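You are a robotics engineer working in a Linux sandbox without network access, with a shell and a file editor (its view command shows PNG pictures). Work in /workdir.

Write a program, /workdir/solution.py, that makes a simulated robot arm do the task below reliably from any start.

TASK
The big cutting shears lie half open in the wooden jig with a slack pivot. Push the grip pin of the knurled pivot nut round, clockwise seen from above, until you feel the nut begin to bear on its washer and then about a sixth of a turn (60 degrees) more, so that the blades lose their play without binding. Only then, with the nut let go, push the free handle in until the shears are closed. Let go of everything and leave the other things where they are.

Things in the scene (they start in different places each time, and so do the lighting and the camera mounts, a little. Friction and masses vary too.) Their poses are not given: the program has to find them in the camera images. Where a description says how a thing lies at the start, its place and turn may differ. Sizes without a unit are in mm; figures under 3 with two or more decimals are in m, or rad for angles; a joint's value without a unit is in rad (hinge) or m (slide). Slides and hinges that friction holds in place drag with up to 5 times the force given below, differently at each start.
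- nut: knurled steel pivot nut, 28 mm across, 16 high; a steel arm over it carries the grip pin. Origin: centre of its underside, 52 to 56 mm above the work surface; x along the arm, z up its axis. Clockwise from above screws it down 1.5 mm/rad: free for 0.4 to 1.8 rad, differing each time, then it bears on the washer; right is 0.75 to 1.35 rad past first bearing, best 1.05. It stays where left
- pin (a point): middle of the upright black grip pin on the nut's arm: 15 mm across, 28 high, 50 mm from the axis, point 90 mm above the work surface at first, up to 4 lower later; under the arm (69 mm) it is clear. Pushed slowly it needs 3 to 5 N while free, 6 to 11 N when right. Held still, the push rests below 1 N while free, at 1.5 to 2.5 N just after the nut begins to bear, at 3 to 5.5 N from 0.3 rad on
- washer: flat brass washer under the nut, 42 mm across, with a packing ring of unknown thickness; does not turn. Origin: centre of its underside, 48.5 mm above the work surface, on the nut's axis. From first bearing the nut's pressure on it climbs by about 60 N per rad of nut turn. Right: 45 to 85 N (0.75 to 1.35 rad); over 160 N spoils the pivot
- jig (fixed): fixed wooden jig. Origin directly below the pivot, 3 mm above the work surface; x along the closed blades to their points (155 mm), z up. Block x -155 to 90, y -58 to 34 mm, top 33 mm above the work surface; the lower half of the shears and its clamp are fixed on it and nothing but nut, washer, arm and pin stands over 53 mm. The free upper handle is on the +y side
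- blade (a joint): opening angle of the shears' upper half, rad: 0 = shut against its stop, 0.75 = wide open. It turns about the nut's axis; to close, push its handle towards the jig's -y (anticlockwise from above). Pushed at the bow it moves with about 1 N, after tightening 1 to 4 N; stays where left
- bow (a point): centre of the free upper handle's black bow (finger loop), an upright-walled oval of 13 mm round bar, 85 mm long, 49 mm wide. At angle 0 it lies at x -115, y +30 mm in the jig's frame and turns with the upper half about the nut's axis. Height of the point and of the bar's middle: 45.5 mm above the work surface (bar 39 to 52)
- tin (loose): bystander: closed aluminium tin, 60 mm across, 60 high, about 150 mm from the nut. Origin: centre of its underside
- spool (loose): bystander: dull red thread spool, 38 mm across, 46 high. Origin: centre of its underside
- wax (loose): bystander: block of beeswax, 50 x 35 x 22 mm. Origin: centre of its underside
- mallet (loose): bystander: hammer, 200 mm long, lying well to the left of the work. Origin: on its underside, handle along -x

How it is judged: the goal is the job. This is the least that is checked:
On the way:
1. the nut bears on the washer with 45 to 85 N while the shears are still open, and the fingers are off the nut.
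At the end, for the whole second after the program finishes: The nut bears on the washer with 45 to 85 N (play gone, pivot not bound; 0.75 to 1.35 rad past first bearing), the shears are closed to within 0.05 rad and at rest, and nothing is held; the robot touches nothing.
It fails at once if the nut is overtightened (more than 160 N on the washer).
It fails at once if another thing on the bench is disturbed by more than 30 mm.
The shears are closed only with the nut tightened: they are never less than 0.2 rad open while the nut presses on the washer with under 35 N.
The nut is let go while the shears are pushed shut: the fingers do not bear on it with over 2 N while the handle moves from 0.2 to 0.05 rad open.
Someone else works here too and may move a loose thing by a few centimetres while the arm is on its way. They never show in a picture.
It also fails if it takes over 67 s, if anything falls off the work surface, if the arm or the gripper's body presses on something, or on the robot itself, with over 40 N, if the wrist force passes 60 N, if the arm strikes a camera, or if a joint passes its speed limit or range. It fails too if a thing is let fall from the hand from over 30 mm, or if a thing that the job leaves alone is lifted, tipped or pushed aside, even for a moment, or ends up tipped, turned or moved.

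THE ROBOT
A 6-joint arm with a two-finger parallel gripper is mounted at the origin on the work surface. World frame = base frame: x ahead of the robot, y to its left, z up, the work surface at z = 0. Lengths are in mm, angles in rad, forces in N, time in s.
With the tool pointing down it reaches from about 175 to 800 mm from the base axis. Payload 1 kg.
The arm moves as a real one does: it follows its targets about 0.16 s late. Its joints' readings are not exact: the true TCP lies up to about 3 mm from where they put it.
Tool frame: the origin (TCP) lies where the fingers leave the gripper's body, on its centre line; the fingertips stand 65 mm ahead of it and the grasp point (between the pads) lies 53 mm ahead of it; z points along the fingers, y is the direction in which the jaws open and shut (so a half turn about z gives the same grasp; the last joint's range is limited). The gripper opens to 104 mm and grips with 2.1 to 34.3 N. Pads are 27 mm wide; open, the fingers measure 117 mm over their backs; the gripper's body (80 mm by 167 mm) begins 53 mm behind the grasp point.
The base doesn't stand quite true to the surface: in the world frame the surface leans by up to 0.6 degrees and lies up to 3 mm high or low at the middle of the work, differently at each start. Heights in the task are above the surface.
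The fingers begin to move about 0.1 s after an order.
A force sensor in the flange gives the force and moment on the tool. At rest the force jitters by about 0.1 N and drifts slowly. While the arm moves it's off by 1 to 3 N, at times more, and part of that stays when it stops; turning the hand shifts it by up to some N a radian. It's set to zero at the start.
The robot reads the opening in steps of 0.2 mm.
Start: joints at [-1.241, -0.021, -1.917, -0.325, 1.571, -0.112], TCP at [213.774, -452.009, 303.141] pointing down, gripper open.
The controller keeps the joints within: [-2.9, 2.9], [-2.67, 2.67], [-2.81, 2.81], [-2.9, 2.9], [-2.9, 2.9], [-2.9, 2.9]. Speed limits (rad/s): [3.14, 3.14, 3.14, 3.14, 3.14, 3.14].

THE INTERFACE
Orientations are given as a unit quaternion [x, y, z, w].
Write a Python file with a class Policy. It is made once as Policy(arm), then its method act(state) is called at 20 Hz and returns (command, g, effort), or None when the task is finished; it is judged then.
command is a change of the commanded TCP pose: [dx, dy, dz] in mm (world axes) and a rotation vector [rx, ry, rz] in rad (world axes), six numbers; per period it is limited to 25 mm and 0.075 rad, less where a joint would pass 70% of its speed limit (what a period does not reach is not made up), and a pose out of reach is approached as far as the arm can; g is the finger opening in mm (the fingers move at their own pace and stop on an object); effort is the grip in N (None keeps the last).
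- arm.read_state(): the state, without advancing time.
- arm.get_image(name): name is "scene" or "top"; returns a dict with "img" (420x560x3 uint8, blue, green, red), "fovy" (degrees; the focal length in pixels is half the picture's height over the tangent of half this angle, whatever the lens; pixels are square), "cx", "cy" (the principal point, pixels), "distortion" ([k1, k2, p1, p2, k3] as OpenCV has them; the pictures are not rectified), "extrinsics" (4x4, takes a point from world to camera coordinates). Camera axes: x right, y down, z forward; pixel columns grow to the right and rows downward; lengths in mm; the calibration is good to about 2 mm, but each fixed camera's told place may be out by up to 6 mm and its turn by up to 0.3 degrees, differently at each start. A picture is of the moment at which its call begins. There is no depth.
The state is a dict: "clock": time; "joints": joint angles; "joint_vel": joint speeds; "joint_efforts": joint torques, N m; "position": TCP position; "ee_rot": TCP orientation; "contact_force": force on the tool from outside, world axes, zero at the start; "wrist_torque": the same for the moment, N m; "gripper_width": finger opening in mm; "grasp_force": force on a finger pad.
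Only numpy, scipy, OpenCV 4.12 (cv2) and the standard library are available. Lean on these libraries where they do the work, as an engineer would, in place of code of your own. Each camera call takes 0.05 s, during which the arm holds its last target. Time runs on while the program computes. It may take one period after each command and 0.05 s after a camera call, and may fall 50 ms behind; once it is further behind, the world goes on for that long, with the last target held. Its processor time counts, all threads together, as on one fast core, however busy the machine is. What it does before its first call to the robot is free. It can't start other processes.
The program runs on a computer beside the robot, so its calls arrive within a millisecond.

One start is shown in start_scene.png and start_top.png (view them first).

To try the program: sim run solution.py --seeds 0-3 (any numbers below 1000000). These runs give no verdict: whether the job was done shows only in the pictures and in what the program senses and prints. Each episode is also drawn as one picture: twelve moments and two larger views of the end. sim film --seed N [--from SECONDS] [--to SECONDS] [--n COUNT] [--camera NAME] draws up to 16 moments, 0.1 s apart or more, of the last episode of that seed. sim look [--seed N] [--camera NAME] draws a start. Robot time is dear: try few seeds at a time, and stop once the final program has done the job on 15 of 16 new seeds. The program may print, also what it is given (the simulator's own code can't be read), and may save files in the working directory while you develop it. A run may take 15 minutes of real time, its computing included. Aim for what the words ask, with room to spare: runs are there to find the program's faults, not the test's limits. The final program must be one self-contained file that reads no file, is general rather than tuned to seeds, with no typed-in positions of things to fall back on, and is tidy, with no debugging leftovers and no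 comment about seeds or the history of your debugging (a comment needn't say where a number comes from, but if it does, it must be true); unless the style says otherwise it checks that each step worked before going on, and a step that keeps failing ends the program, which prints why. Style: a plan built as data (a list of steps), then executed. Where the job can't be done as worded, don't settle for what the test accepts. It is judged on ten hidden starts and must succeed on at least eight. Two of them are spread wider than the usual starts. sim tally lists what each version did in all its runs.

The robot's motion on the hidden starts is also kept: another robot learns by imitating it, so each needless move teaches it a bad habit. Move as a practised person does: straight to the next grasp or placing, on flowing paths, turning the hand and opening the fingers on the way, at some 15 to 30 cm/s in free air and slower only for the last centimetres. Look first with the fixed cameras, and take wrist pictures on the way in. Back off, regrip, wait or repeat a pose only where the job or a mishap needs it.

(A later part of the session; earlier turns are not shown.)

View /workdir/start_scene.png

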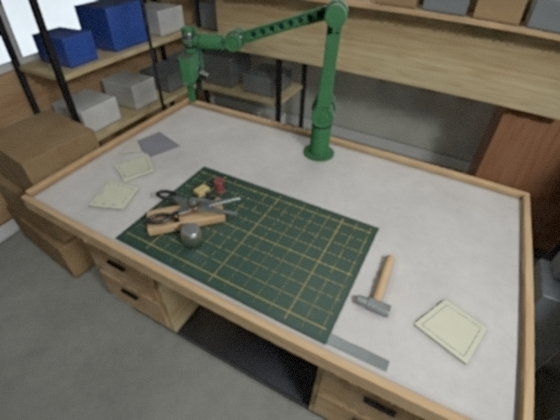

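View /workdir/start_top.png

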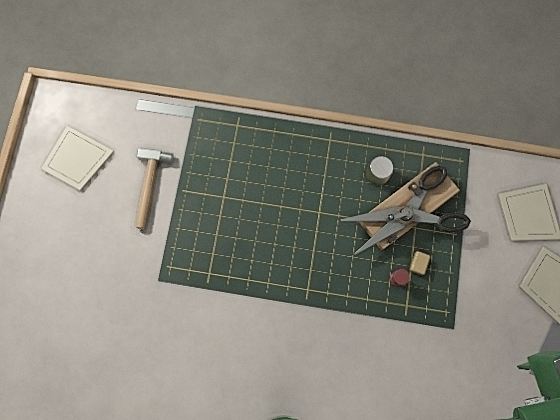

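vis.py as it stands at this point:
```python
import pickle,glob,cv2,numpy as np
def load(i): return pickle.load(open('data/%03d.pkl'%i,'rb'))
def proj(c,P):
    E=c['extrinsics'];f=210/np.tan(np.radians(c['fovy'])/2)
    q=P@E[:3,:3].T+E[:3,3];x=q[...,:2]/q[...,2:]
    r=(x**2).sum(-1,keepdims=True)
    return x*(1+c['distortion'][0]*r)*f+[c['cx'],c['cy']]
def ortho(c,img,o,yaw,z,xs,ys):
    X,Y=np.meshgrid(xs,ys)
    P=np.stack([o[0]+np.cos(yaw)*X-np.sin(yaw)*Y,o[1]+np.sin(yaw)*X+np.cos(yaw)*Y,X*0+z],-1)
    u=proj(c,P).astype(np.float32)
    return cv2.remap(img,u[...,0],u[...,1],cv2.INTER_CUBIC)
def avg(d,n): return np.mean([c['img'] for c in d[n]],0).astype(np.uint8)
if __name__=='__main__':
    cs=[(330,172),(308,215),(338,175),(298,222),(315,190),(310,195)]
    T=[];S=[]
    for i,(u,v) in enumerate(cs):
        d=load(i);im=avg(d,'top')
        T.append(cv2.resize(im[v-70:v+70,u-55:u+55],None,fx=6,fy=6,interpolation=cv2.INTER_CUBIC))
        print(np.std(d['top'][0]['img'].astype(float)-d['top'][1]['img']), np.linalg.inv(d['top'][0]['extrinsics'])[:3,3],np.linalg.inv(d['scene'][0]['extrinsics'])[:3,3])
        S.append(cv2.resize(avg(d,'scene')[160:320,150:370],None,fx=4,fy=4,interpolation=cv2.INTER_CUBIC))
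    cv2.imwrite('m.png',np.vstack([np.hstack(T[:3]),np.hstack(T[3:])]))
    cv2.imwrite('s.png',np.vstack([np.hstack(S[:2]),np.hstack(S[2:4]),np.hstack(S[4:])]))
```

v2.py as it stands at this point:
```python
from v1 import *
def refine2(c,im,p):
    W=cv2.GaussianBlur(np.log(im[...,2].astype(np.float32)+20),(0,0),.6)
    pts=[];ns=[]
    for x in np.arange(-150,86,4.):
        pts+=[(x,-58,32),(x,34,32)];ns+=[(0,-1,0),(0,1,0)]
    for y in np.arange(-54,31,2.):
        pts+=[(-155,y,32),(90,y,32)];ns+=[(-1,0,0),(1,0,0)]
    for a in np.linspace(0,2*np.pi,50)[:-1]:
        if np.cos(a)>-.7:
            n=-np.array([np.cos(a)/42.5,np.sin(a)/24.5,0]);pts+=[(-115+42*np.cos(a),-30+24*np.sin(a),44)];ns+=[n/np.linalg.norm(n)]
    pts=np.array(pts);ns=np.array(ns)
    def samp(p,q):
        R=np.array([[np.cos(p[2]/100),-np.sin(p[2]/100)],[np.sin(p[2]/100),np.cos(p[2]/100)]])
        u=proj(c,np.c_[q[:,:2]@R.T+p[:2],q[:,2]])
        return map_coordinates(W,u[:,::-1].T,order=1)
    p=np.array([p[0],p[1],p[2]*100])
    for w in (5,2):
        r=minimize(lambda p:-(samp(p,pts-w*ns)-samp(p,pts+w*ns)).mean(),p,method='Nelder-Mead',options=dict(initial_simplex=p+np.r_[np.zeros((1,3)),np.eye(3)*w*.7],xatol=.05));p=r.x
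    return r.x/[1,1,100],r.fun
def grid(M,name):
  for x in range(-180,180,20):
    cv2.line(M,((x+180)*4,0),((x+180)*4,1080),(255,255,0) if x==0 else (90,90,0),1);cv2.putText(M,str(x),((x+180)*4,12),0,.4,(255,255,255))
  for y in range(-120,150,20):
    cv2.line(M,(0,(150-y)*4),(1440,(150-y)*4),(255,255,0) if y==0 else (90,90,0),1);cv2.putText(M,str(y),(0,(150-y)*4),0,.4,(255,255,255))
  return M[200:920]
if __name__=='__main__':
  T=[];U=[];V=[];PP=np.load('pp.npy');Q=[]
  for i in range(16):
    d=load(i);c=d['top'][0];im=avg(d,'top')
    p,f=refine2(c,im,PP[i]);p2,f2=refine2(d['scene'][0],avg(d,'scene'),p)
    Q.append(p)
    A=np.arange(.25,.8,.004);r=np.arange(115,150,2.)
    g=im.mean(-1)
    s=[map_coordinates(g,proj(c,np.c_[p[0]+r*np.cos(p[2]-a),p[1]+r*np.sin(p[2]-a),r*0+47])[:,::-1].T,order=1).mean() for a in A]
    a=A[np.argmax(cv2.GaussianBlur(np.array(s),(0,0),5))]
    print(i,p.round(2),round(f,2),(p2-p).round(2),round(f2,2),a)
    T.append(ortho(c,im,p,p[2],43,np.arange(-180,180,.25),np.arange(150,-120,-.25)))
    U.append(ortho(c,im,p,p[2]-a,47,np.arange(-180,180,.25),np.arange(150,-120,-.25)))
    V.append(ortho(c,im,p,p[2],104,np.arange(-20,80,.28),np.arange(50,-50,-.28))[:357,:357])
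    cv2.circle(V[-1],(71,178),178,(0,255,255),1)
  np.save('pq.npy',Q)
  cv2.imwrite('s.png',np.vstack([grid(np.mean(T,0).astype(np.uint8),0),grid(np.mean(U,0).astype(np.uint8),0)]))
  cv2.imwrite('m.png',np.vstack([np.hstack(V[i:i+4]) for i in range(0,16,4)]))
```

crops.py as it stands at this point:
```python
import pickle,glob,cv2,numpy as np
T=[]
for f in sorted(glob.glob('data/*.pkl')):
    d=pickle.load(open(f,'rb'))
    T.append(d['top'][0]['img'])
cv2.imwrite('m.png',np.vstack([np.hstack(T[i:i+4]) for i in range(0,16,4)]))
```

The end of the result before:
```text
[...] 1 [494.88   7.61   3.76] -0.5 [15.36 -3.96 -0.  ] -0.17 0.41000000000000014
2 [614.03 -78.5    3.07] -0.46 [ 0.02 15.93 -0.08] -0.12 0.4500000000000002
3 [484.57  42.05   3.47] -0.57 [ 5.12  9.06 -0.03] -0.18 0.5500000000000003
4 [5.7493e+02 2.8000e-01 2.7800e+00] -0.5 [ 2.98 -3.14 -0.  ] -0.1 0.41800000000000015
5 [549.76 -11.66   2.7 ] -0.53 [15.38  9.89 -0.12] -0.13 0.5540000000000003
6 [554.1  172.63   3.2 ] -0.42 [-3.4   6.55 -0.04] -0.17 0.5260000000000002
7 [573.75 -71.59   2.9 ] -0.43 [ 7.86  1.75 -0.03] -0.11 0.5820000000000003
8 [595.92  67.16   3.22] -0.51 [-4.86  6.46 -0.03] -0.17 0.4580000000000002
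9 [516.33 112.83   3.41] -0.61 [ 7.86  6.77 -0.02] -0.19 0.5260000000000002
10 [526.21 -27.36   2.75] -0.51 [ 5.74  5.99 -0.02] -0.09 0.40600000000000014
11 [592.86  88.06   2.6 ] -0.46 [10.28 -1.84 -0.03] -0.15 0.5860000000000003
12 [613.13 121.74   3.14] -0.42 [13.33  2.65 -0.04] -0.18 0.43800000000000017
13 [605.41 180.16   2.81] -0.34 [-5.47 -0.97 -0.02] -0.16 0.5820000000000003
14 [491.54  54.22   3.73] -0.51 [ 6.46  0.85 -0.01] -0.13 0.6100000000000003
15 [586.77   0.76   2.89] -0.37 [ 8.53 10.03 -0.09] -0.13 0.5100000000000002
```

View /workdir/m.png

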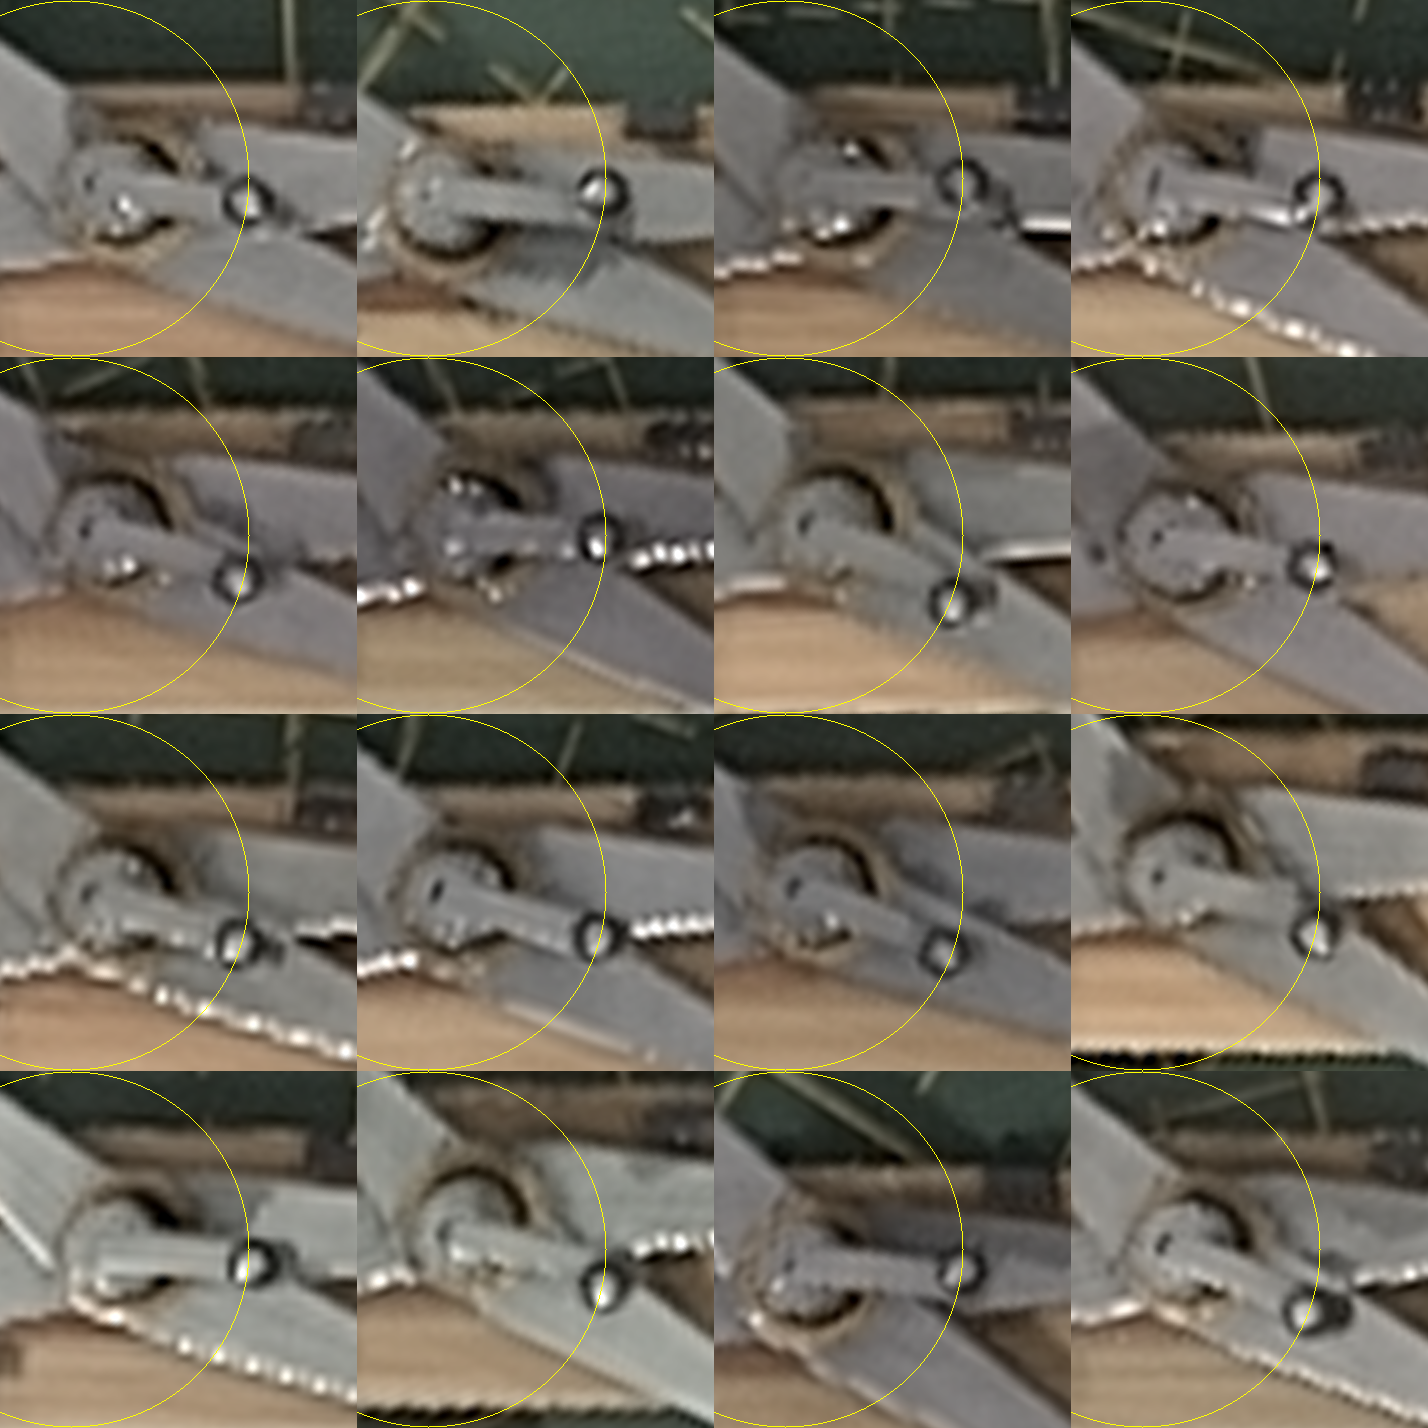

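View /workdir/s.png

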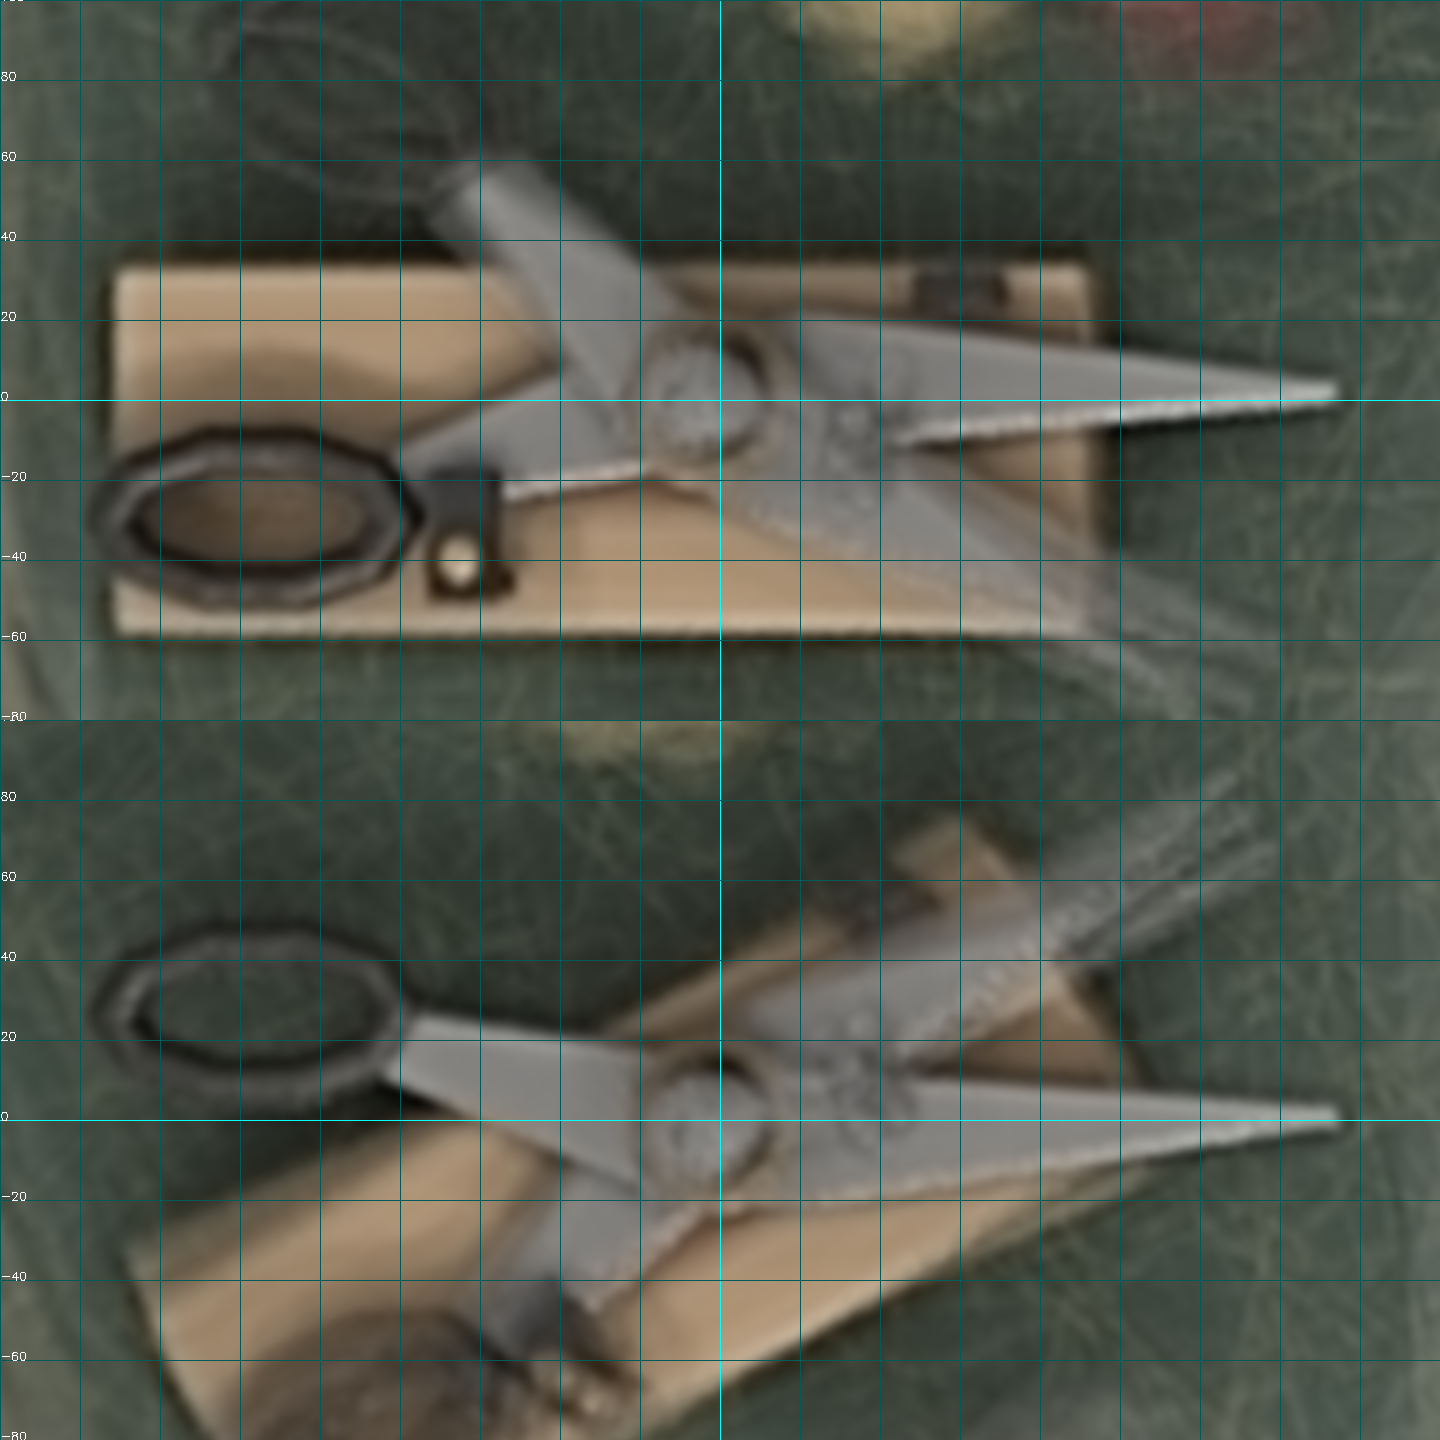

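```bash
cd /workdir; cat > see.py <<'E'
import cv2
import numpy as np
from scipy.ndimage import gaussian_filter1d, map_coordinates
from scipy.optimize import minimize
from scipy.spatial.transform import Rotation

# Geometry in the jig's frame: mm, heights above the work surface.
BLOCK_X, BLOCK_Y, BLOCK_Z = (-155.0, 90.0), (-58.0, 34.0), 32.0
BOW_CENTRE, BOW_HALF = np.array([-115.0, 30.0]), np.array([42.5, 24.5])
LOWER_Z, UPPER_Z = 43.0, 47.0
PIN_ORBIT, PIN_RADIUS, PIN_TOP = 50.0, 7.5, 104.0


def unit(angle):
    return np.stack([np.cos(angle), np.sin(angle)], -1)


def turned(xy, angle):
    c, s = np.cos(angle), np.sin(angle)
    return np.asarray(xy) @ np.array([[c, s], [-s, c]])


def wrap(angle):
    return (angle + np.pi) % (2 * np.pi) - np.pi


class View:
    """One calibrated picture, sampled at points of the world."""

    def __init__(self, shot):
        self.shot = shot
        self.bgr = shot["img"].astype(np.float32)
        self.light = cv2.GaussianBlur(np.log(self.bgr[..., 2] + 20), (0, 0), 0.6)

    def sample(self, image, xy, z):
        shot = self.shot
        points = np.concatenate([xy, np.broadcast_to(z, xy.shape[:-1])[..., None]], -1)
        pose = np.asarray(shot["extrinsics"])
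        ray = points @ pose[:3, :3].T + pose[:3, 3]
        x, y = ray[..., 0] / ray[..., 2], ray[..., 1] / ray[..., 2]
        k1, k2, p1, p2, k3 = shot["distortion"]
        r2 = x * x + y * y
        radial = 1 + r2 * (k1 + r2 * (k2 + r2 * k3))
        focal = image.shape[0] / 2 / np.tan(np.radians(shot["fovy"]) / 2)
        u = shot["cx"] + focal * (x * radial + 2 * p1 * x * y + p2 * (r2 + 2 * x * x))
        v = shot["cy"] + focal * (y * radial + 2 * p2 * x * y + p1 * (r2 + 2 * y * y))
        return map_coordinates(image, [v, u], order=1)

    def contrast(self, outline, origin, yaw, reach):
        """Mean drop in brightness across an outline laid at origin and yaw."""
        xy, normal = turned(outline[:, :2], yaw) + origin, turned(outline[:, 2:4], yaw)
        bright, dark = self.sample(self.light, np.stack([xy - reach * normal, xy + reach * normal]),
                                   outline[:, 4])
        return float(np.mean(bright - dark))


def edge(start, end, z, step=3.0):
    """Rows (x, y, normal x, normal y, z) along a line that is bright on its left."""
    along = np.subtract(end, start)
    length = np.linalg.norm(along)
    xy = np.linspace(start, end, int(length / step))
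    return np.hstack([xy, np.tile([along[1] / length, -along[0] / length, z], (len(xy), 1))])


def mirrored(outline, z):
    return outline * [1, -1, 1, -1, 0] + [0, 0, 0, 0, z]


def outlines():
    """The edges of the jig with the shears' lower half, and those of the upper half."""
    (x0, x1), (y0, y1) = BLOCK_X, BLOCK_Y
    corners = [(x0, y0), (x1, y0), (x1, y1), (x0, y1)]
    block = [edge(corners[i - 1], corners[i], BLOCK_Z, 4.0) for i in range(4)]
    blade = np.vstack([edge((95, -6), (152, -0.7), LOWER_Z), edge((152, 3.8), (95, 12), LOWER_Z)])
    around = unit(np.linspace(-2.3, 2.3, 40))
    inward = -around / BOW_HALF
    bow = np.column_stack([BOW_CENTRE * [1, -1] + (BOW_HALF - 0.5) * around,
                           inward / np.linalg.norm(inward, axis=1, keepdims=True),
                           np.full(len(around), LOWER_Z)])
    shank = edge((-40, 22.5), (-72, 28), UPPER_Z)
    return np.vstack(block + [blade, bow]), np.vstack([mirrored(blade, UPPER_Z), shank])


FIXED_OUTLINE, FREE_OUTLINE = outlines()


def search_block(view):
    """Rough (x, y, yaw) of the wooden block anywhere in the arm's reach, and the match's score."""
    cell = 6.0
    blue, green, red = cv2.split(view.bgr + 1)
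    wood = (np.clip(((red - blue) / (red + blue + 20) - 0.04) / 0.12, 0, 1)
            * np.clip((red - green) / (red + green) / 0.04, 0, 1))
    ground = np.stack(np.meshgrid(np.arange(100, 950, cell), np.arange(-650, 650, cell)), -1)
    plan = view.sample(cv2.GaussianBlur(wood, (0, 0), 1.0), ground, BLOCK_Z)
    window = np.stack(np.meshgrid(*[np.arange(-30, 31) * cell] * 2), -1)
    best = (-np.inf, None)
    for yaw in np.radians(np.arange(0, 360, 6)):
        x, y = np.moveaxis(turned(window, -yaw), -1, 0)
        outside = np.max([BLOCK_X[0] - x, x - BLOCK_X[1], BLOCK_Y[0] - y, y - BLOCK_Y[1]], 0)
        steel = (x > -60) & (outside < 0) & (abs(y) < 15)
        template = np.select([steel, outside < 0, outside < 12], [-1, 1, -1]).astype(np.float32)
        match = cv2.filter2D(plan, -1, template, borderType=cv2.BORDER_CONSTANT)
        _, peak, _, (col, row) = cv2.minMaxLoc(match)
        score = peak / np.sum(template > 0)
        if score > best[0]:
            best = (score, np.append(ground[row, col], yaw))
    return best[1], best[0]


def fit_jig(view, guess):
    """Pivot, yaw and edge contrast of the jig, refined from a rough (x, y, yaw)."""
    lever = np.array([1.0, 1.0, 100.0])
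    pose = guess * lever
    for reach in (8.0, 4.0, 2.0):
        fit = minimize(lambda p: -view.contrast(FIXED_OUTLINE, p[:2], p[2] / lever[2], reach), pose,
                       method="Nelder-Mead",
                       options={"initial_simplex": pose + 0.7 * reach * np.eye(4, 3), "xatol": 0.1,
                                "fatol": 1e-3})
        pose = fit.x
    return pose[:2], pose[2] / lever[2], -fit.fun


def find_opening(view, pivot, yaw):
    """Opening angle of the shears and the edge contrast found there."""
    angles = np.arange(-0.05, 0.85, 0.005)
    scores = [view.contrast(FREE_OUTLINE, pivot, yaw - a, 2.0) for a in angles]
    return angles[np.argmax(scores)], max(scores)


def find_pin(view, pivot):
    """World bearing of the pin from the pivot, and its score: a dark ring round a pale cap."""
    bearings = np.arange(0, 2 * np.pi, 0.01)
    centres = pivot + (PIN_ORBIT + np.arange(-2, 2.1))[:, None, None] * unit(bearings)
    spokes = unit(np.arange(16) * np.pi / 8)
    cap, rim, beyond = (view.sample(view.light, centres[:, :, None] + r * spokes, PIN_TOP)
                        for r in (1.5, 6.0, 10.5))
    ring = np.minimum(cap.mean(-1, keepdims=True), beyond) - rim
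    scores = gaussian_filter1d((ring.mean(-1) - 0.5 * ring.std(-1)).max(0), 2, mode="wrap")
    return bearings[np.argmax(scores)], scores.max()
E
cat > t1.py <<'E'
from see import *
from vis import load
import time,glob
for i in range(len(glob.glob('data/*.pkl'))):
  for k in range(2):
    c=load(i)['top'][k];t=time.process_time()
    v=View(c);g,s=search_block(v);t1=time.process_time();p,y,f=fit_jig(v,g);a,fa=find_opening(v,p,y);b,fb=find_pin(v,p)
    print(i,'%.2f'%s,p.round(1),'yaw %.3f %.2f  open %.3f %.2f  pin %.2f %.2f'%(y,f,a,fa,wrap(b-y),fb),'t %.2f %.2f'%(t1-t,time.process_time()-t))
E
python3 t1.py
cat see.py > exp.py; cat >> exp.py <<'E'
import pickle,os
class Policy:
    def __init__(s,arm):
        s.arm=arm;s.gen=None;s.log=[];s.g=50;s.tag=''
    def act(s,st):
        s.st=st
        if s.gen is None:
            s.cmd=np.array(st['position']);s.R=Rotation.from_quat(st['ee_rot']);s.gen=s.run()
        try: p,yaw=next(s.gen)
        except StopIteration:
            pickle.dump((s.info,s.log),open('/workdir/logs/%03d.pkl'%len(os.listdir('/workdir/logs')),'wb'));return None
        R=Rotation.from_euler('xz',[np.pi,yaw]);d=np.r_[p-s.cmd,(R*s.R.inv()).as_rotvec()];s.cmd=p;s.R=R;s.yaw=yaw
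        s.log.append(dict(st,cmd=p,yaw=yaw,tag=s.tag,ang=getattr(s,'ang',0)))
        return d,s.g,30
    def go(s,p,yaw,T):
        p0=s.cmd;y0=s.yaw
        for u in np.linspace(0,1,int(T*20)+1)[1:]:
            u=u*u*(3-2*u);yield p0+(p-p0)*u,y0+(yaw-y0)*u
    def run(s):
        v=View(s.arm.get_image('top'));g,_=search_block(v);c,y,_=fit_jig(v,g);b,_=find_pin(v,c)
        s.info=dict(c=c,y=y,b=b);print(s.info)
        m=s.R.as_matrix();s.yaw=np.arctan2(m[1,0],m[0,0])
        off=0 if b<2.75 else -np.pi
        def pose(a,z=145): return np.r_[c+turned([50,7.5-22],a),z],a+off
        s.g=44;a=b+.28
        yield from s.go(*pose(a,200),3)
        yield from s.go(*pose(a),1)
        yield from s.go(*pose(a),1)
        s.tag='push'
        for k in range(400):
            a-=.015;s.ang=b-a
            yield pose(a)
            if STOPS and k%20==19:
                for _ in range(16): yield pose(a)
            if np.linalg.norm(s.st['contact_force'][:2])>13 or b-a>2.9 or abs(s.st['joints'][5])>2.82:break
        for _ in range(30): yield pose(a)
        s.tag='back'
        yield from s.go(*pose(a+.1),.5)
        yield from s.go(*pose(a+.1),1)
        yield from s.go(*pose(a+.1,220),1)
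STOPS=False
E
mkdir -p logs; sim run exp.py --seeds 4-5
```

```text
0 0.51 [598.2 -63.8] yaw 3.086 0.53  open -0.035 0.48  pin -0.15 0.27 t 0.19 0.25
0 0.51 [598.2 -63.8] yaw 3.086 0.53  open -0.035 0.48  pin -0.15 0.27 t 0.18 0.24
1 0.54 [495.2   7.4] yaw 3.761 0.53  open 0.400 0.74  pin -0.09 0.24 t 0.14 0.17
1 0.54 [495.2   7.4] yaw 3.761 0.52  open 0.400 0.73  pin -0.09 0.23 t 0.12 0.15
2 0.53 [614.  -79.2] yaw 3.074 0.55  open -0.035 0.54  pin -0.04 0.18 t 0.12 0.15
2 0.52 [614.1 -79.1] yaw 3.074 0.55  open -0.035 0.53  pin -0.03 0.19 t 0.12 0.16
3 0.51 [485.   41.8] yaw 3.470 0.61  open 0.530 0.67  pin -0.11 0.19 t 0.12 0.16
3 0.51 [485.   41.8] yaw 3.471 0.60  open 0.530 0.67  pin -0.11 0.19 t 0.12 0.16
4 0.51 [5.755e+02 1.000e-01] yaw 2.782 0.55  open 0.400 0.44  pin -0.25 0.24 t 0.12 0.16
4 0.51 [5.753e+02 2.000e-01] yaw 2.782 0.55  open 0.400 0.44  pin -0.25 0.25 t 0.12 0.16
5 0.50 [550.  -11.7] yaw 2.698 0.61  open -0.035 0.48  pin -0.02 0.25 t 0.12 0.16
5 0.50 [550.  -11.7] yaw 2.698 0.61  open -0.035 0.49  pin -0.02 0.26 t 0.12 0.16
6 0.50 [554.6 172.8] yaw 3.195 0.50  open 0.510 0.47  pin -0.38 0.25 t 0.12 0.16
6 0.50 [554.6 172.8] yaw 3.195 0.50  open 0.510 0.48  pin -0.37 0.25 t 0.12 0.16
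7 0.50 [573.7 -71.7] yaw 2.907 0.46  open 0.570 0.53  pin -0.18 0.27 t 0.12 0.16
7 0.50 [573.7 -71.8] yaw 2.906 0.46  open 0.570 0.53  pin -0.18 0.26 t 0.12 0.16
8 0.53 [596.1  67.1] yaw 3.222 0.60  open 0.435 0.66  pin -0.30 0.24 t 0.12 0.16
8 0.53 [596.1  67.1] yaw 3.222 0.60  open 0.435 0.66  pin -0.30 0.23 t 0.12 0.16
9 0.54 [892.1 560.5] yaw 1.559 0.01  open 0.180 0.04  pin -0.94 0.00 t 0.12 0.16
9 0.54 [892.2 568.1] yaw 1.557 0.01  open 0.175 0.04  pin -1.03 0.00 t 0.12 0.15
10 0.54 [526.3 -27.5] yaw 2.756 0.54  open 0.390 0.43  pin -0.37 0.29 t 0.13 0.19
10 0.54 [526.3 -27.6] yaw 2.756 0.54  open 0.390 0.43  pin -0.37 0.28 t 0.13 0.17
11 0.53 [593.1  88.4] yaw 2.597 0.50  open 0.565 0.63  pin -0.22 0.19 t 0.13 0.17
11 0.53 [593.1  88.3] yaw 2.597 0.50  open 0.565 0.64  pin -0.22 0.19 t 0.13 0.17
12 0.46 [612.9 121.7] yaw 3.136 0.54  open 0.425 0.69  pin -0.09 0.27 t 0.12 0.17
12 0.46 [612.9 121.7] yaw 3.136 0.54  open 0.425 0.68  pin -0.09 0.28 t 0.12 0.16
13 0.46 [605.7 180.5] yaw 2.810 0.41  open 0.565 0.65  pin -0.20 0.25 t 0.12 0.16
13 0.46 [605.8 180.4] yaw 2.809 0.41  open 0.560 0.65  pin -0.20 0.24 t 0.12 0.17
14 0.52 [492.  54.] yaw 3.733 0.55  open 0.600 0.57  pin -0.11 0.11 t 0.13 0.18
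14 0.52 [492.  54.] yaw 3.732 0.55  open 0.600 0.57  pin -0.11 0.13 t 0.13 0.18
15 0.47 [587.    0.7] yaw 2.894 0.45  open 0.495 0.64  pin -0.36 0.24 t 0.12 0.17
15 0.47 [587.    0.7] yaw 2.894 0.45  open 0.495 0.64  pin -0.36 0.26 t 0.13 0.17
seed 4: ran (18.3 s)
  peaks (forces smoothed over 0.04 s; joint_speed as a share of its limit): {'wrist_N': 16.8, 'joint_speed': 0.36}
  printed:
    {'c': array([5.75460542e+02, 1.16261175e-01]), 'y': np.float64(2.7821414854274007), 'b': np.float64(2.5300000000000002)}
seed 5: ran (21.02 s, 0.07 s of it while the program computed)
  peaks (forces smoothed over 0.04 s; joint_speed as a share of its limit): {'wrist_N': 0.68, 'joint_speed': 0.34}
  printed:
    {'c': array([549.95870547, -11.67147554]), 'y': np.float64(2.697999431767162), 'b': np.float64(2.68)}
seed 4 drawn, picture: /workdir/pics/film_18_4.png
seed 5 drawn, picture: /workdir/pics/film_18_5.png
2 run
```

```bash
cd /workdir; python3 -c "import matplotlib; print(matplotlib.__version__)"; cat > plot.py <<'E'
import pickle,sys,numpy as np,cv2
def chart(x,ys,names,lo,hi,W=1500,H=330,step=1,xstep=1):
    im=np.full((H,W,3),255,np.uint8);cols=[(0,0,220),(0,150,0),(220,0,0),(0,0,0),(200,0,200),(0,160,220)]
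    X=lambda v:(40+(np.asarray(v)-min(x))/(max(x)-min(x))*(W-50)).astype(int);Y=lambda v:(H-15-(np.asarray(v)-lo)/(hi-lo)*(H-25)).astype(int)
    for v in np.arange(np.ceil(lo/step)*step,hi,step):
        cv2.line(im,(40,int(Y(v))),(W,int(Y(v))),(220,)*3 if abs(v)>1e-6 else (120,)*3);cv2.putText(im,'%.3g'%v,(0,int(Y(v))),0,.35,0)
    for v in np.arange(np.ceil(min(x)/xstep)*xstep,max(x),xstep):
        cv2.line(im,(int(X(v)),0),(int(X(v)),H-15),(220,)*3);cv2.putText(im,'%.3g'%v,(int(X(v)),H-3),0,.35,0)
    for k,(y,n) in enumerate(zip(ys,names)):
        cv2.polylines(im,[np.c_[X(x),Y(y)].astype(np.int32)],False,cols[k%6],1,cv2.LINE_AA);cv2.putText(im,n,(60+110*k,14),0,.5,cols[k%6])
    return im
if __name__=='__main__':
  out=[]
  for n in sys.argv[1:]:
    info,L=pickle.load(open('logs/%03d.pkl'%int(n),'rb'))
    A=lambda k:np.array([l[k] for l in L])
    t=A('clock');a=info['b']-A('ang');F=A('contact_force');M=A('wrist_torque')
    ft=-F[:,0]*np.sin(a)+F[:,1]*np.cos(a);fr=F[:,0]*np.cos(a)+F[:,1]*np.sin(a)
    mt=-M[:,0]*np.sin(a)+M[:,1]*np.cos(a);mr=M[:,0]*np.cos(a)+M[:,1]*np.sin(a)
    out.append(chart(t,[ft,fr,F[:,2],A('grasp_force'),A('ang'),A('gripper_width')-44],['ft','fr','fz','grasp','ang','w'],-5,14,H=480))
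    out.append(chart(t,[mr,mt,M[:,2]*5],['mr','mt','mz*5'],-1,2,step=.25))
  cv2.imwrite('m.png',np.vstack(out))
E
python3 plot.py 0 1
```

View /workdir/m.png

View /workdir/pics/film_18_4.png

View /workdir/pics/film_18_5.png

```text
Traceback (most recent call last):
  File "<string>", line 1, in <module>
    import matplotlib; print(matplotlib.__version__)
    ^^^^^^^^^^^^^^^^^
ModuleNotFoundError: No module named 'matplotlib'
```

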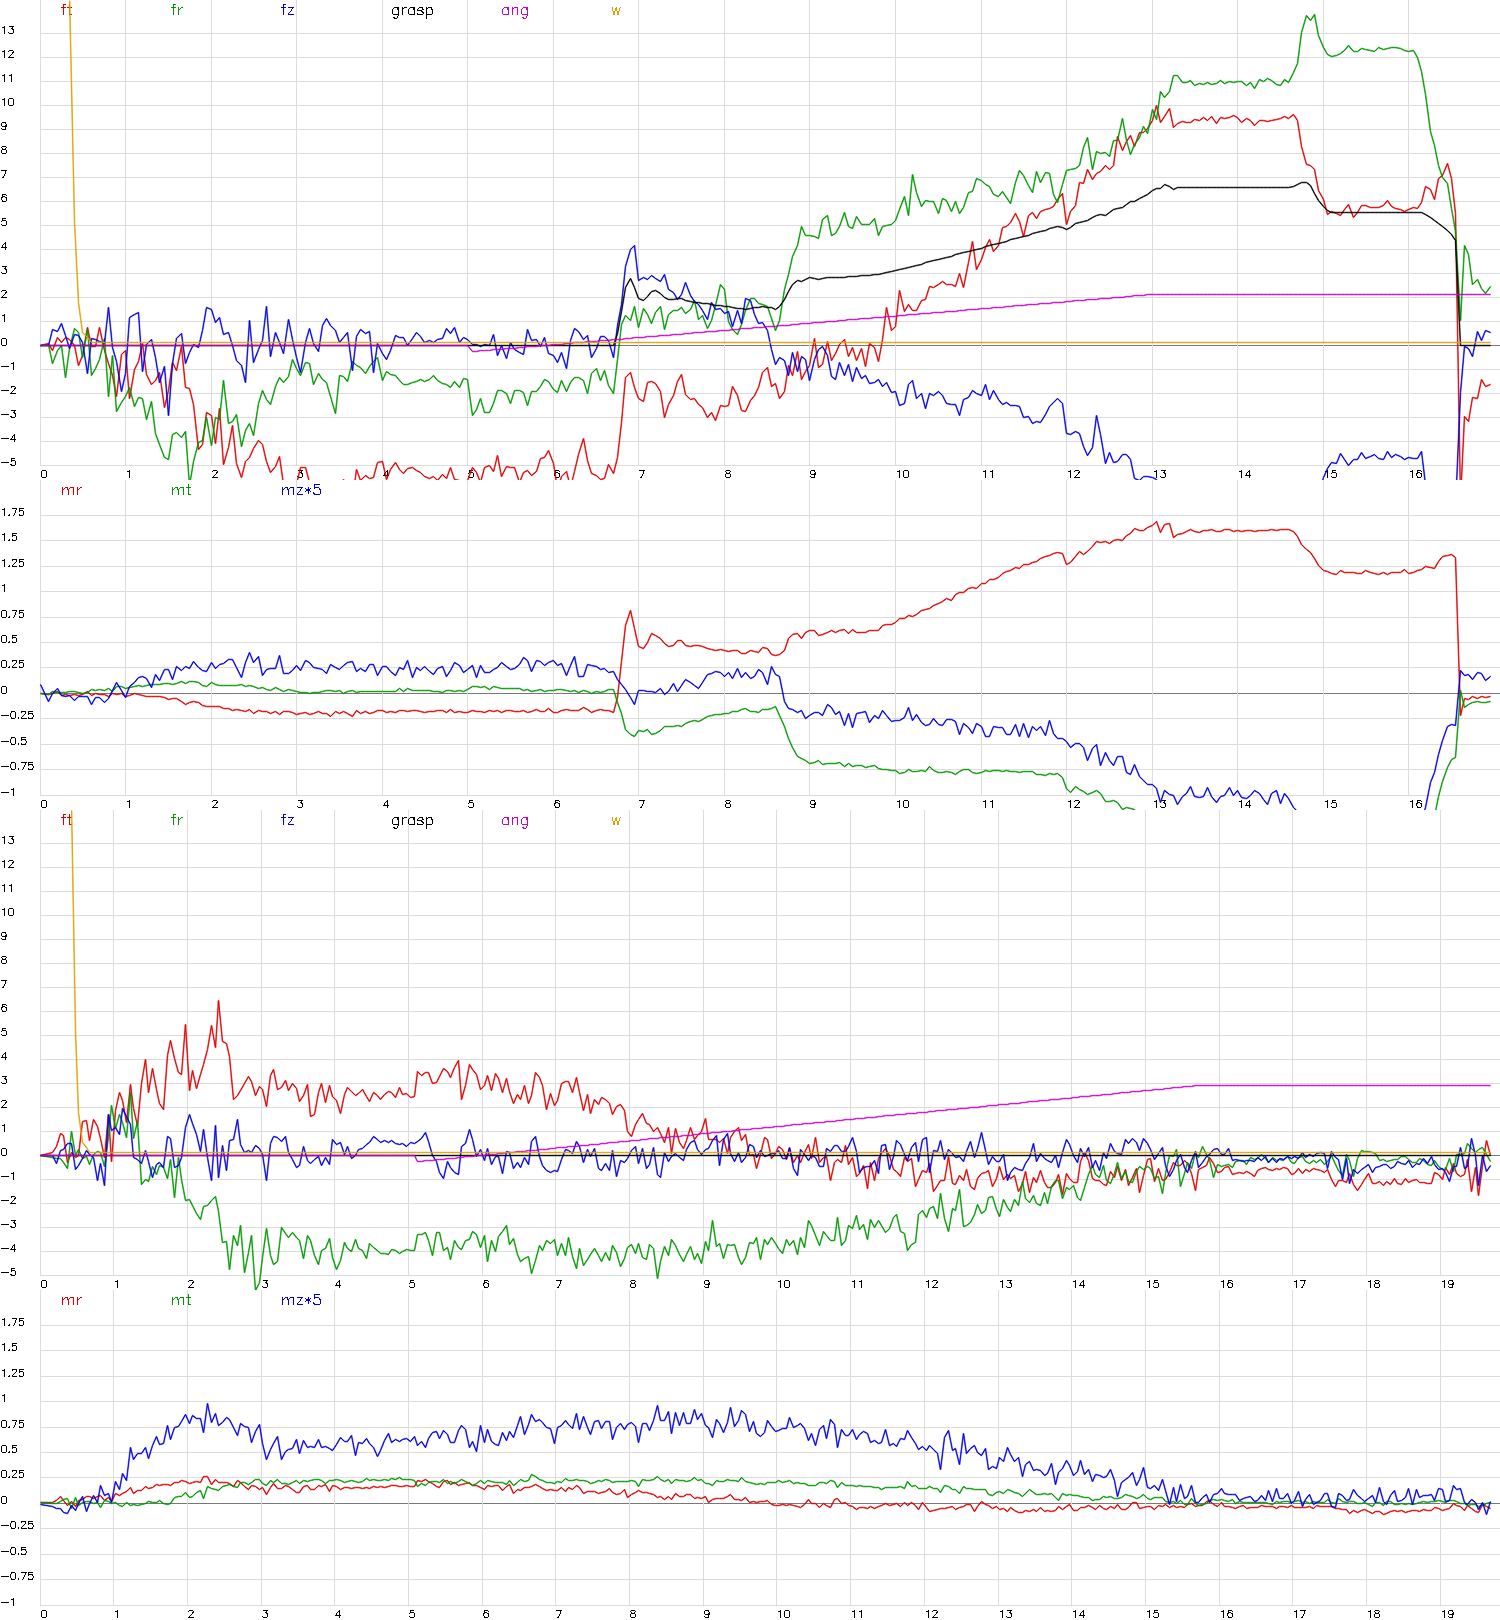

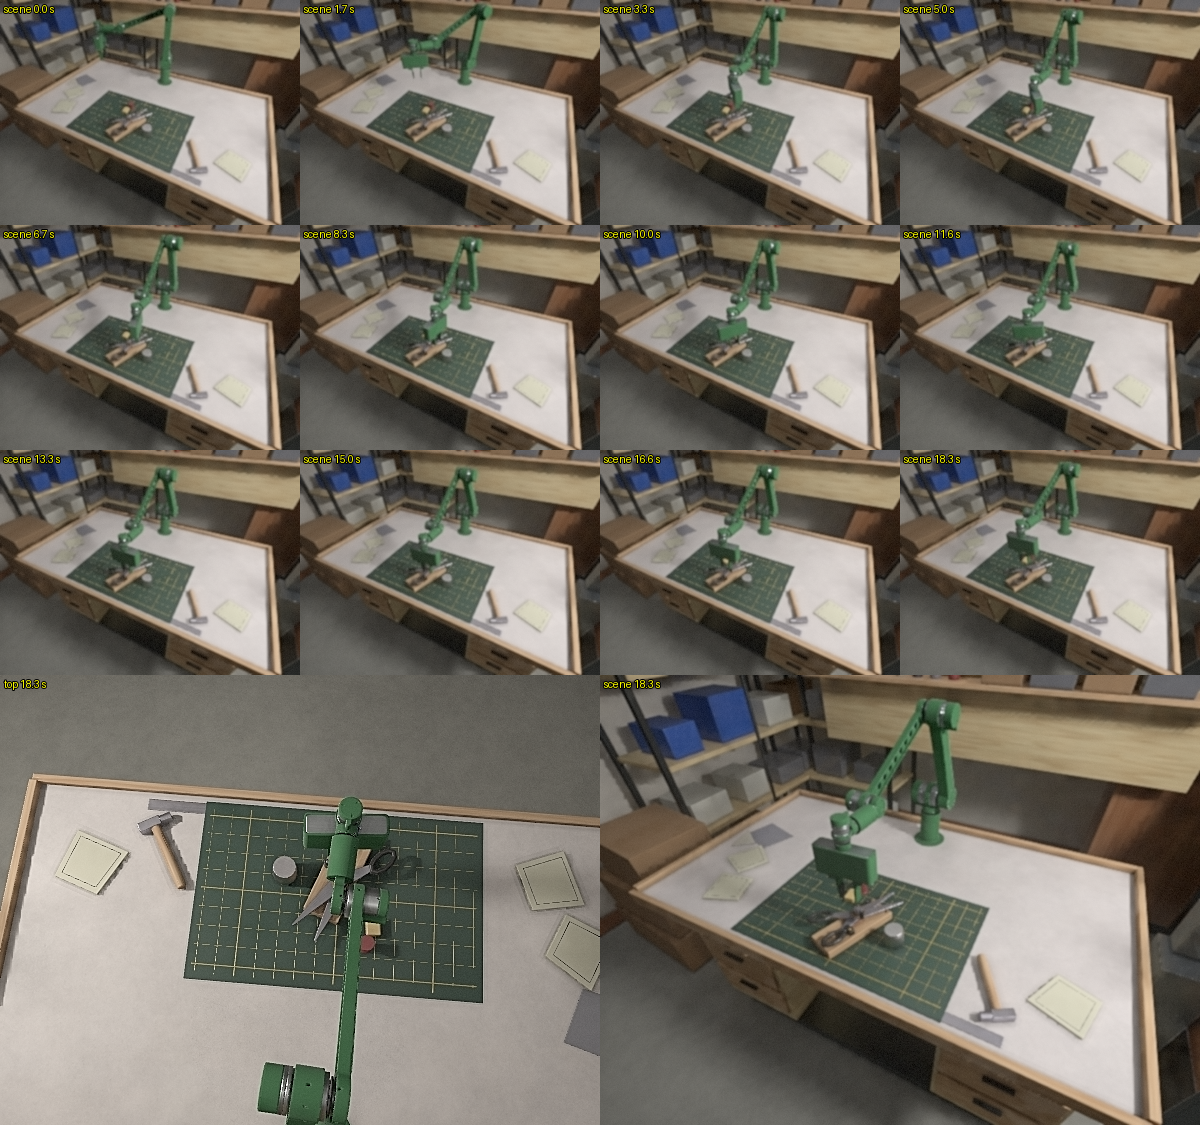

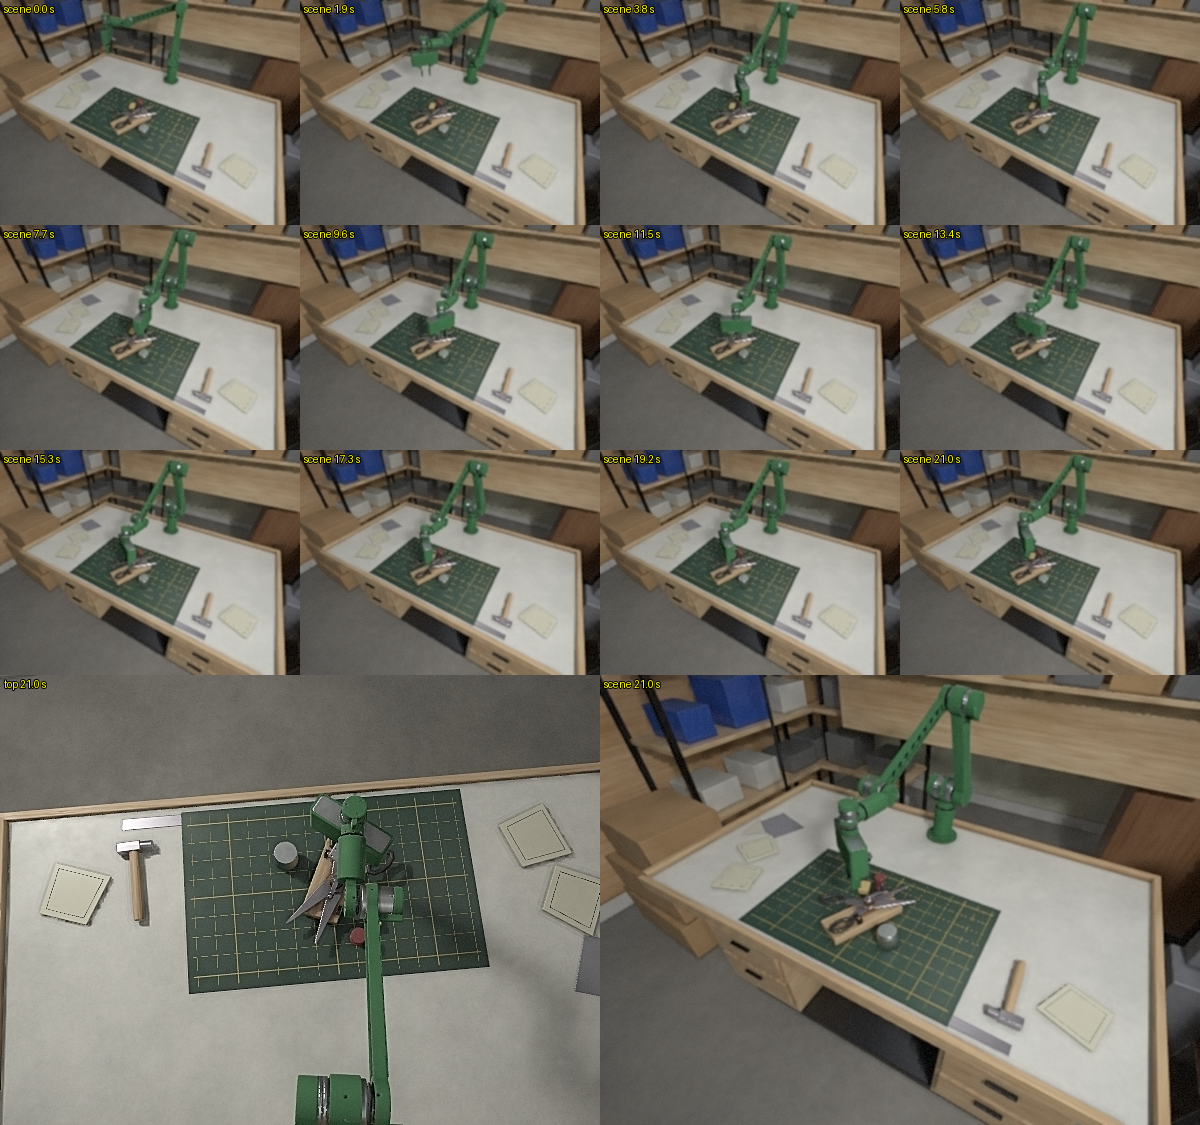

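```bash
cd /workdir; cat > t2.py <<'E'
import pickle,numpy as np
from scipy.spatial.transform import Rotation as R
np.set_printoptions(precision=3,suppress=True,linewidth=200)
for n in (0,1):
    info,L=pickle.load(open('logs/%03d.pkl'%n,'rb'))
    for l in L[::20]:
        r=R.from_quat(l['ee_rot'])*R.from_euler('xz',[np.pi,l['yaw']]).inv()
        print('%.2f'%l['clock'],l['position'],l['position']-l['cmd'],r.as_rotvec(),l['joints'])
E
python3 t2.py; sim film --seed 5 --from 5 --to 9 --n 4 --camera scene
```

```text
0.00 [ 212.186 -450.901  300.423] [-0.264 -0.396  0.083] [ 0.008  0.004 -0.003] [-1.243 -0.021 -1.92  -0.32   1.57  -0.112]
1.05 [ 276.926 -357.41   283.156] [-25.623 -42.033  11.027] [-0.001 -0.007 -0.343] [-1.037 -0.142 -2.089 -0.381  1.575 -0.674]
2.05 [ 428.641 -127.821  235.035] [-28.149 -43.77   11.203] [ 0.012  0.002 -0.732] [-0.418 -0.085 -2.183 -0.525  1.582 -1.561]
3.05 [529.605  26.747 203.26 ] [-3.3   -3.357  3.658] [ 0.008  0.011 -0.49 ] [-0.058  0.201 -1.978 -0.599  1.581 -2.377]
4.05 [534.448  28.901 151.713] [ 1.544 -1.203  6.713] [ 0.005  0.008 -0.457] [-0.052  0.315 -2.013 -0.75   1.577 -2.405]
5.05 [534.49   28.995 147.725] [ 1.13  -1.743  2.725] [ 0.005  0.007 -0.442] [-0.052  0.323 -2.016 -0.762  1.577 -2.404]
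6.05 [542.842  38.793 147.043] [-1.447 -3.02   2.043] [ 0.006  0.007 -0.403] [-0.033  0.345 -1.988 -0.756  1.578 -2.126]
7.05 [555.372  46.3   146.656] [-2.631 -2.863  1.656] [ 0.003  0.006 -0.403] [-0.018  0.375 -1.945 -0.744  1.575 -1.81 ]
8.05 [570.072  52.283 146.202] [-3.205  0.153  1.202] [ 0.004  0.004 -0.399] [-0.007  0.41  -1.895 -0.731  1.576 -1.503]
9.05 [586.047  52.959 146.165] [-2.699  2.506  1.165] [ 0.014  0.004 -0.396] [-0.008  0.446 -1.842 -0.716  1.585 -1.207]
10.05 [600.508  49.296 145.784] [-2.52   5.018  0.784] [ 0.016  0.002 -0.394] [-0.015  0.478 -1.794 -0.701  1.587 -0.915]
11.05 [612.748  41.978 145.501] [-2.1    7.819  0.501] [ 0.019  0.002 -0.392] [-0.027  0.504 -1.753 -0.688  1.59  -0.63 ]
12.05 [622.083  31.82  145.405] [-1.066 10.822  0.405] [ 0.022  0.    -0.39 ] [-0.044  0.524 -1.723 -0.679  1.593 -0.349]
13.05 [627.628  20.212 145.385] [ 0.637 12.69   0.385] [ 0.027 -0.001 -0.417] [-0.063  0.535 -1.705 -0.674  1.597 -0.071]
14.05 [628.087  18.911 145.426] [ 1.096 11.388  0.426] [ 0.027 -0.001 -0.447] [-0.065  0.536 -1.704 -0.674  1.597 -0.043]
15.05 [628.689  20.121 146.245] [2.695 7.491 1.245] [ 0.027 -0.004 -0.468] [-0.063  0.536 -1.703 -0.678  1.597 -0.119]
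16.05 [628.79   20.324 146.379] [ 2.796  7.695 -0.721] [ 0.027 -0.005 -0.454] [-0.062  0.536 -1.703 -0.678  1.596 -0.134]
0.00 [ 214.743 -450.92   301.595] [-0.238 -0.381  0.084] [ 0.007  0.001 -0.003] [-1.239 -0.019 -1.917 -0.32   1.572 -0.112]
1.12 [ 269.811 -362.272  283.327] [-26.261 -41.673  10.357] [-0.004 -0.003 -0.368] [-1.054 -0.143 -2.09  -0.38   1.57  -0.711]
2.12 [ 407.545 -140.987  234.545] [-27.349 -42.835  10.434] [ 0.007 -0.    -0.826] [-0.465 -0.134 -2.228 -0.523  1.577 -1.629]
3.12 [498.593   6.912 202.251] [-4.807 -4.708  2.65 ] [ 0.006  0.007 -0.599] [-0.1    0.121 -2.079 -0.623  1.578 -2.462]
4.12 [502.382  10.545 150.547] [-1.017 -1.075  5.547] [ 0.005  0.005 -0.561] [-0.092  0.241 -2.12  -0.786  1.577 -2.49 ]
5.12 [502.439  10.534 146.556] [-1.315 -1.782  1.556] [ 0.005  0.005 -0.547] [-0.092  0.251 -2.123 -0.799  1.576 -2.49 ]
6.12 [509.095  21.436 145.787] [-3.811 -3.462  0.787] [ 0.005  0.004 -0.505] [-0.069  0.269 -2.102 -0.797  1.577 -2.209]
7.12 [520.977  31.461 145.782] [-4.391 -2.754  0.782] [ 0.006  0.002 -0.507] [-0.048  0.298 -2.063 -0.789  1.577 -1.886]
8.12 [535.295  37.596 145.766] [-4.732 -1.837  0.766] [ 0.006  0.    -0.507] [-0.036  0.331 -2.017 -0.778  1.577 -1.573]
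9.12 [550.779  39.233 145.759] [-4.794 -0.852  0.759] [ 0.006 -0.002 -0.507] [-0.031  0.366 -1.967 -0.765  1.576 -1.27 ]
10.12 [566.769  36.195 146.538] [-3.848  0.081  1.538] [ 0.005 -0.005 -0.503] [-0.036  0.4   -1.915 -0.75   1.575 -0.978]
11.12 [580.434  28.703 146.544] [-3.382  0.828  1.544] [ 0.003 -0.006 -0.503] [-0.047  0.429 -1.871 -0.735  1.573 -0.69 ]
12.12 [591.282  17.559 146.544] [-2.708  1.456  1.544] [ 0.002 -0.007 -0.503] [-0.065  0.452 -1.835 -0.723  1.571 -0.407]
13.12 [598.355   3.71  146.545] [-1.877  1.859  1.545] [-0.    -0.007 -0.503] [-0.087  0.468 -1.811 -0.714  1.569 -0.129]
14.12 [601.018 -11.621 146.546] [-0.965  1.99   1.546] [-0.002 -0.006 -0.503] [-0.111  0.474 -1.801 -0.71   1.568  0.146]
15.12 [599.133 -27.055 146.07 ] [0.047 1.843 1.07 ] [-0.004 -0.004 -0.503] [-0.137  0.472 -1.804 -0.709  1.566  0.42 ]
16.12 [594.61  -37.936 146.549] [-0.979 -1.202  1.549] [-0.006 -0.005 -0.561] [-0.156  0.462 -1.818 -0.713  1.564  0.625]
17.12 [594.623 -37.823 146.546] [-0.966 -1.09   1.546] [-0.005 -0.004 -0.562] [-0.156  0.462 -1.818 -0.713  1.565  0.626]
18.12 [596.859 -33.044 146.612] [-1.004 -0.991  1.612] [-0.004 -0.005 -0.561] [-0.148  0.466 -1.811 -0.711  1.566  0.534]
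19.12 [596.793 -33.121 158.356] [ -1.071  -1.068 -18.537] [-0.005 -0.003 -0.562] [-0.148  0.444 -1.802 -0.678  1.566  0.534]
picture: /workdir/pics/part_0_5.png
```

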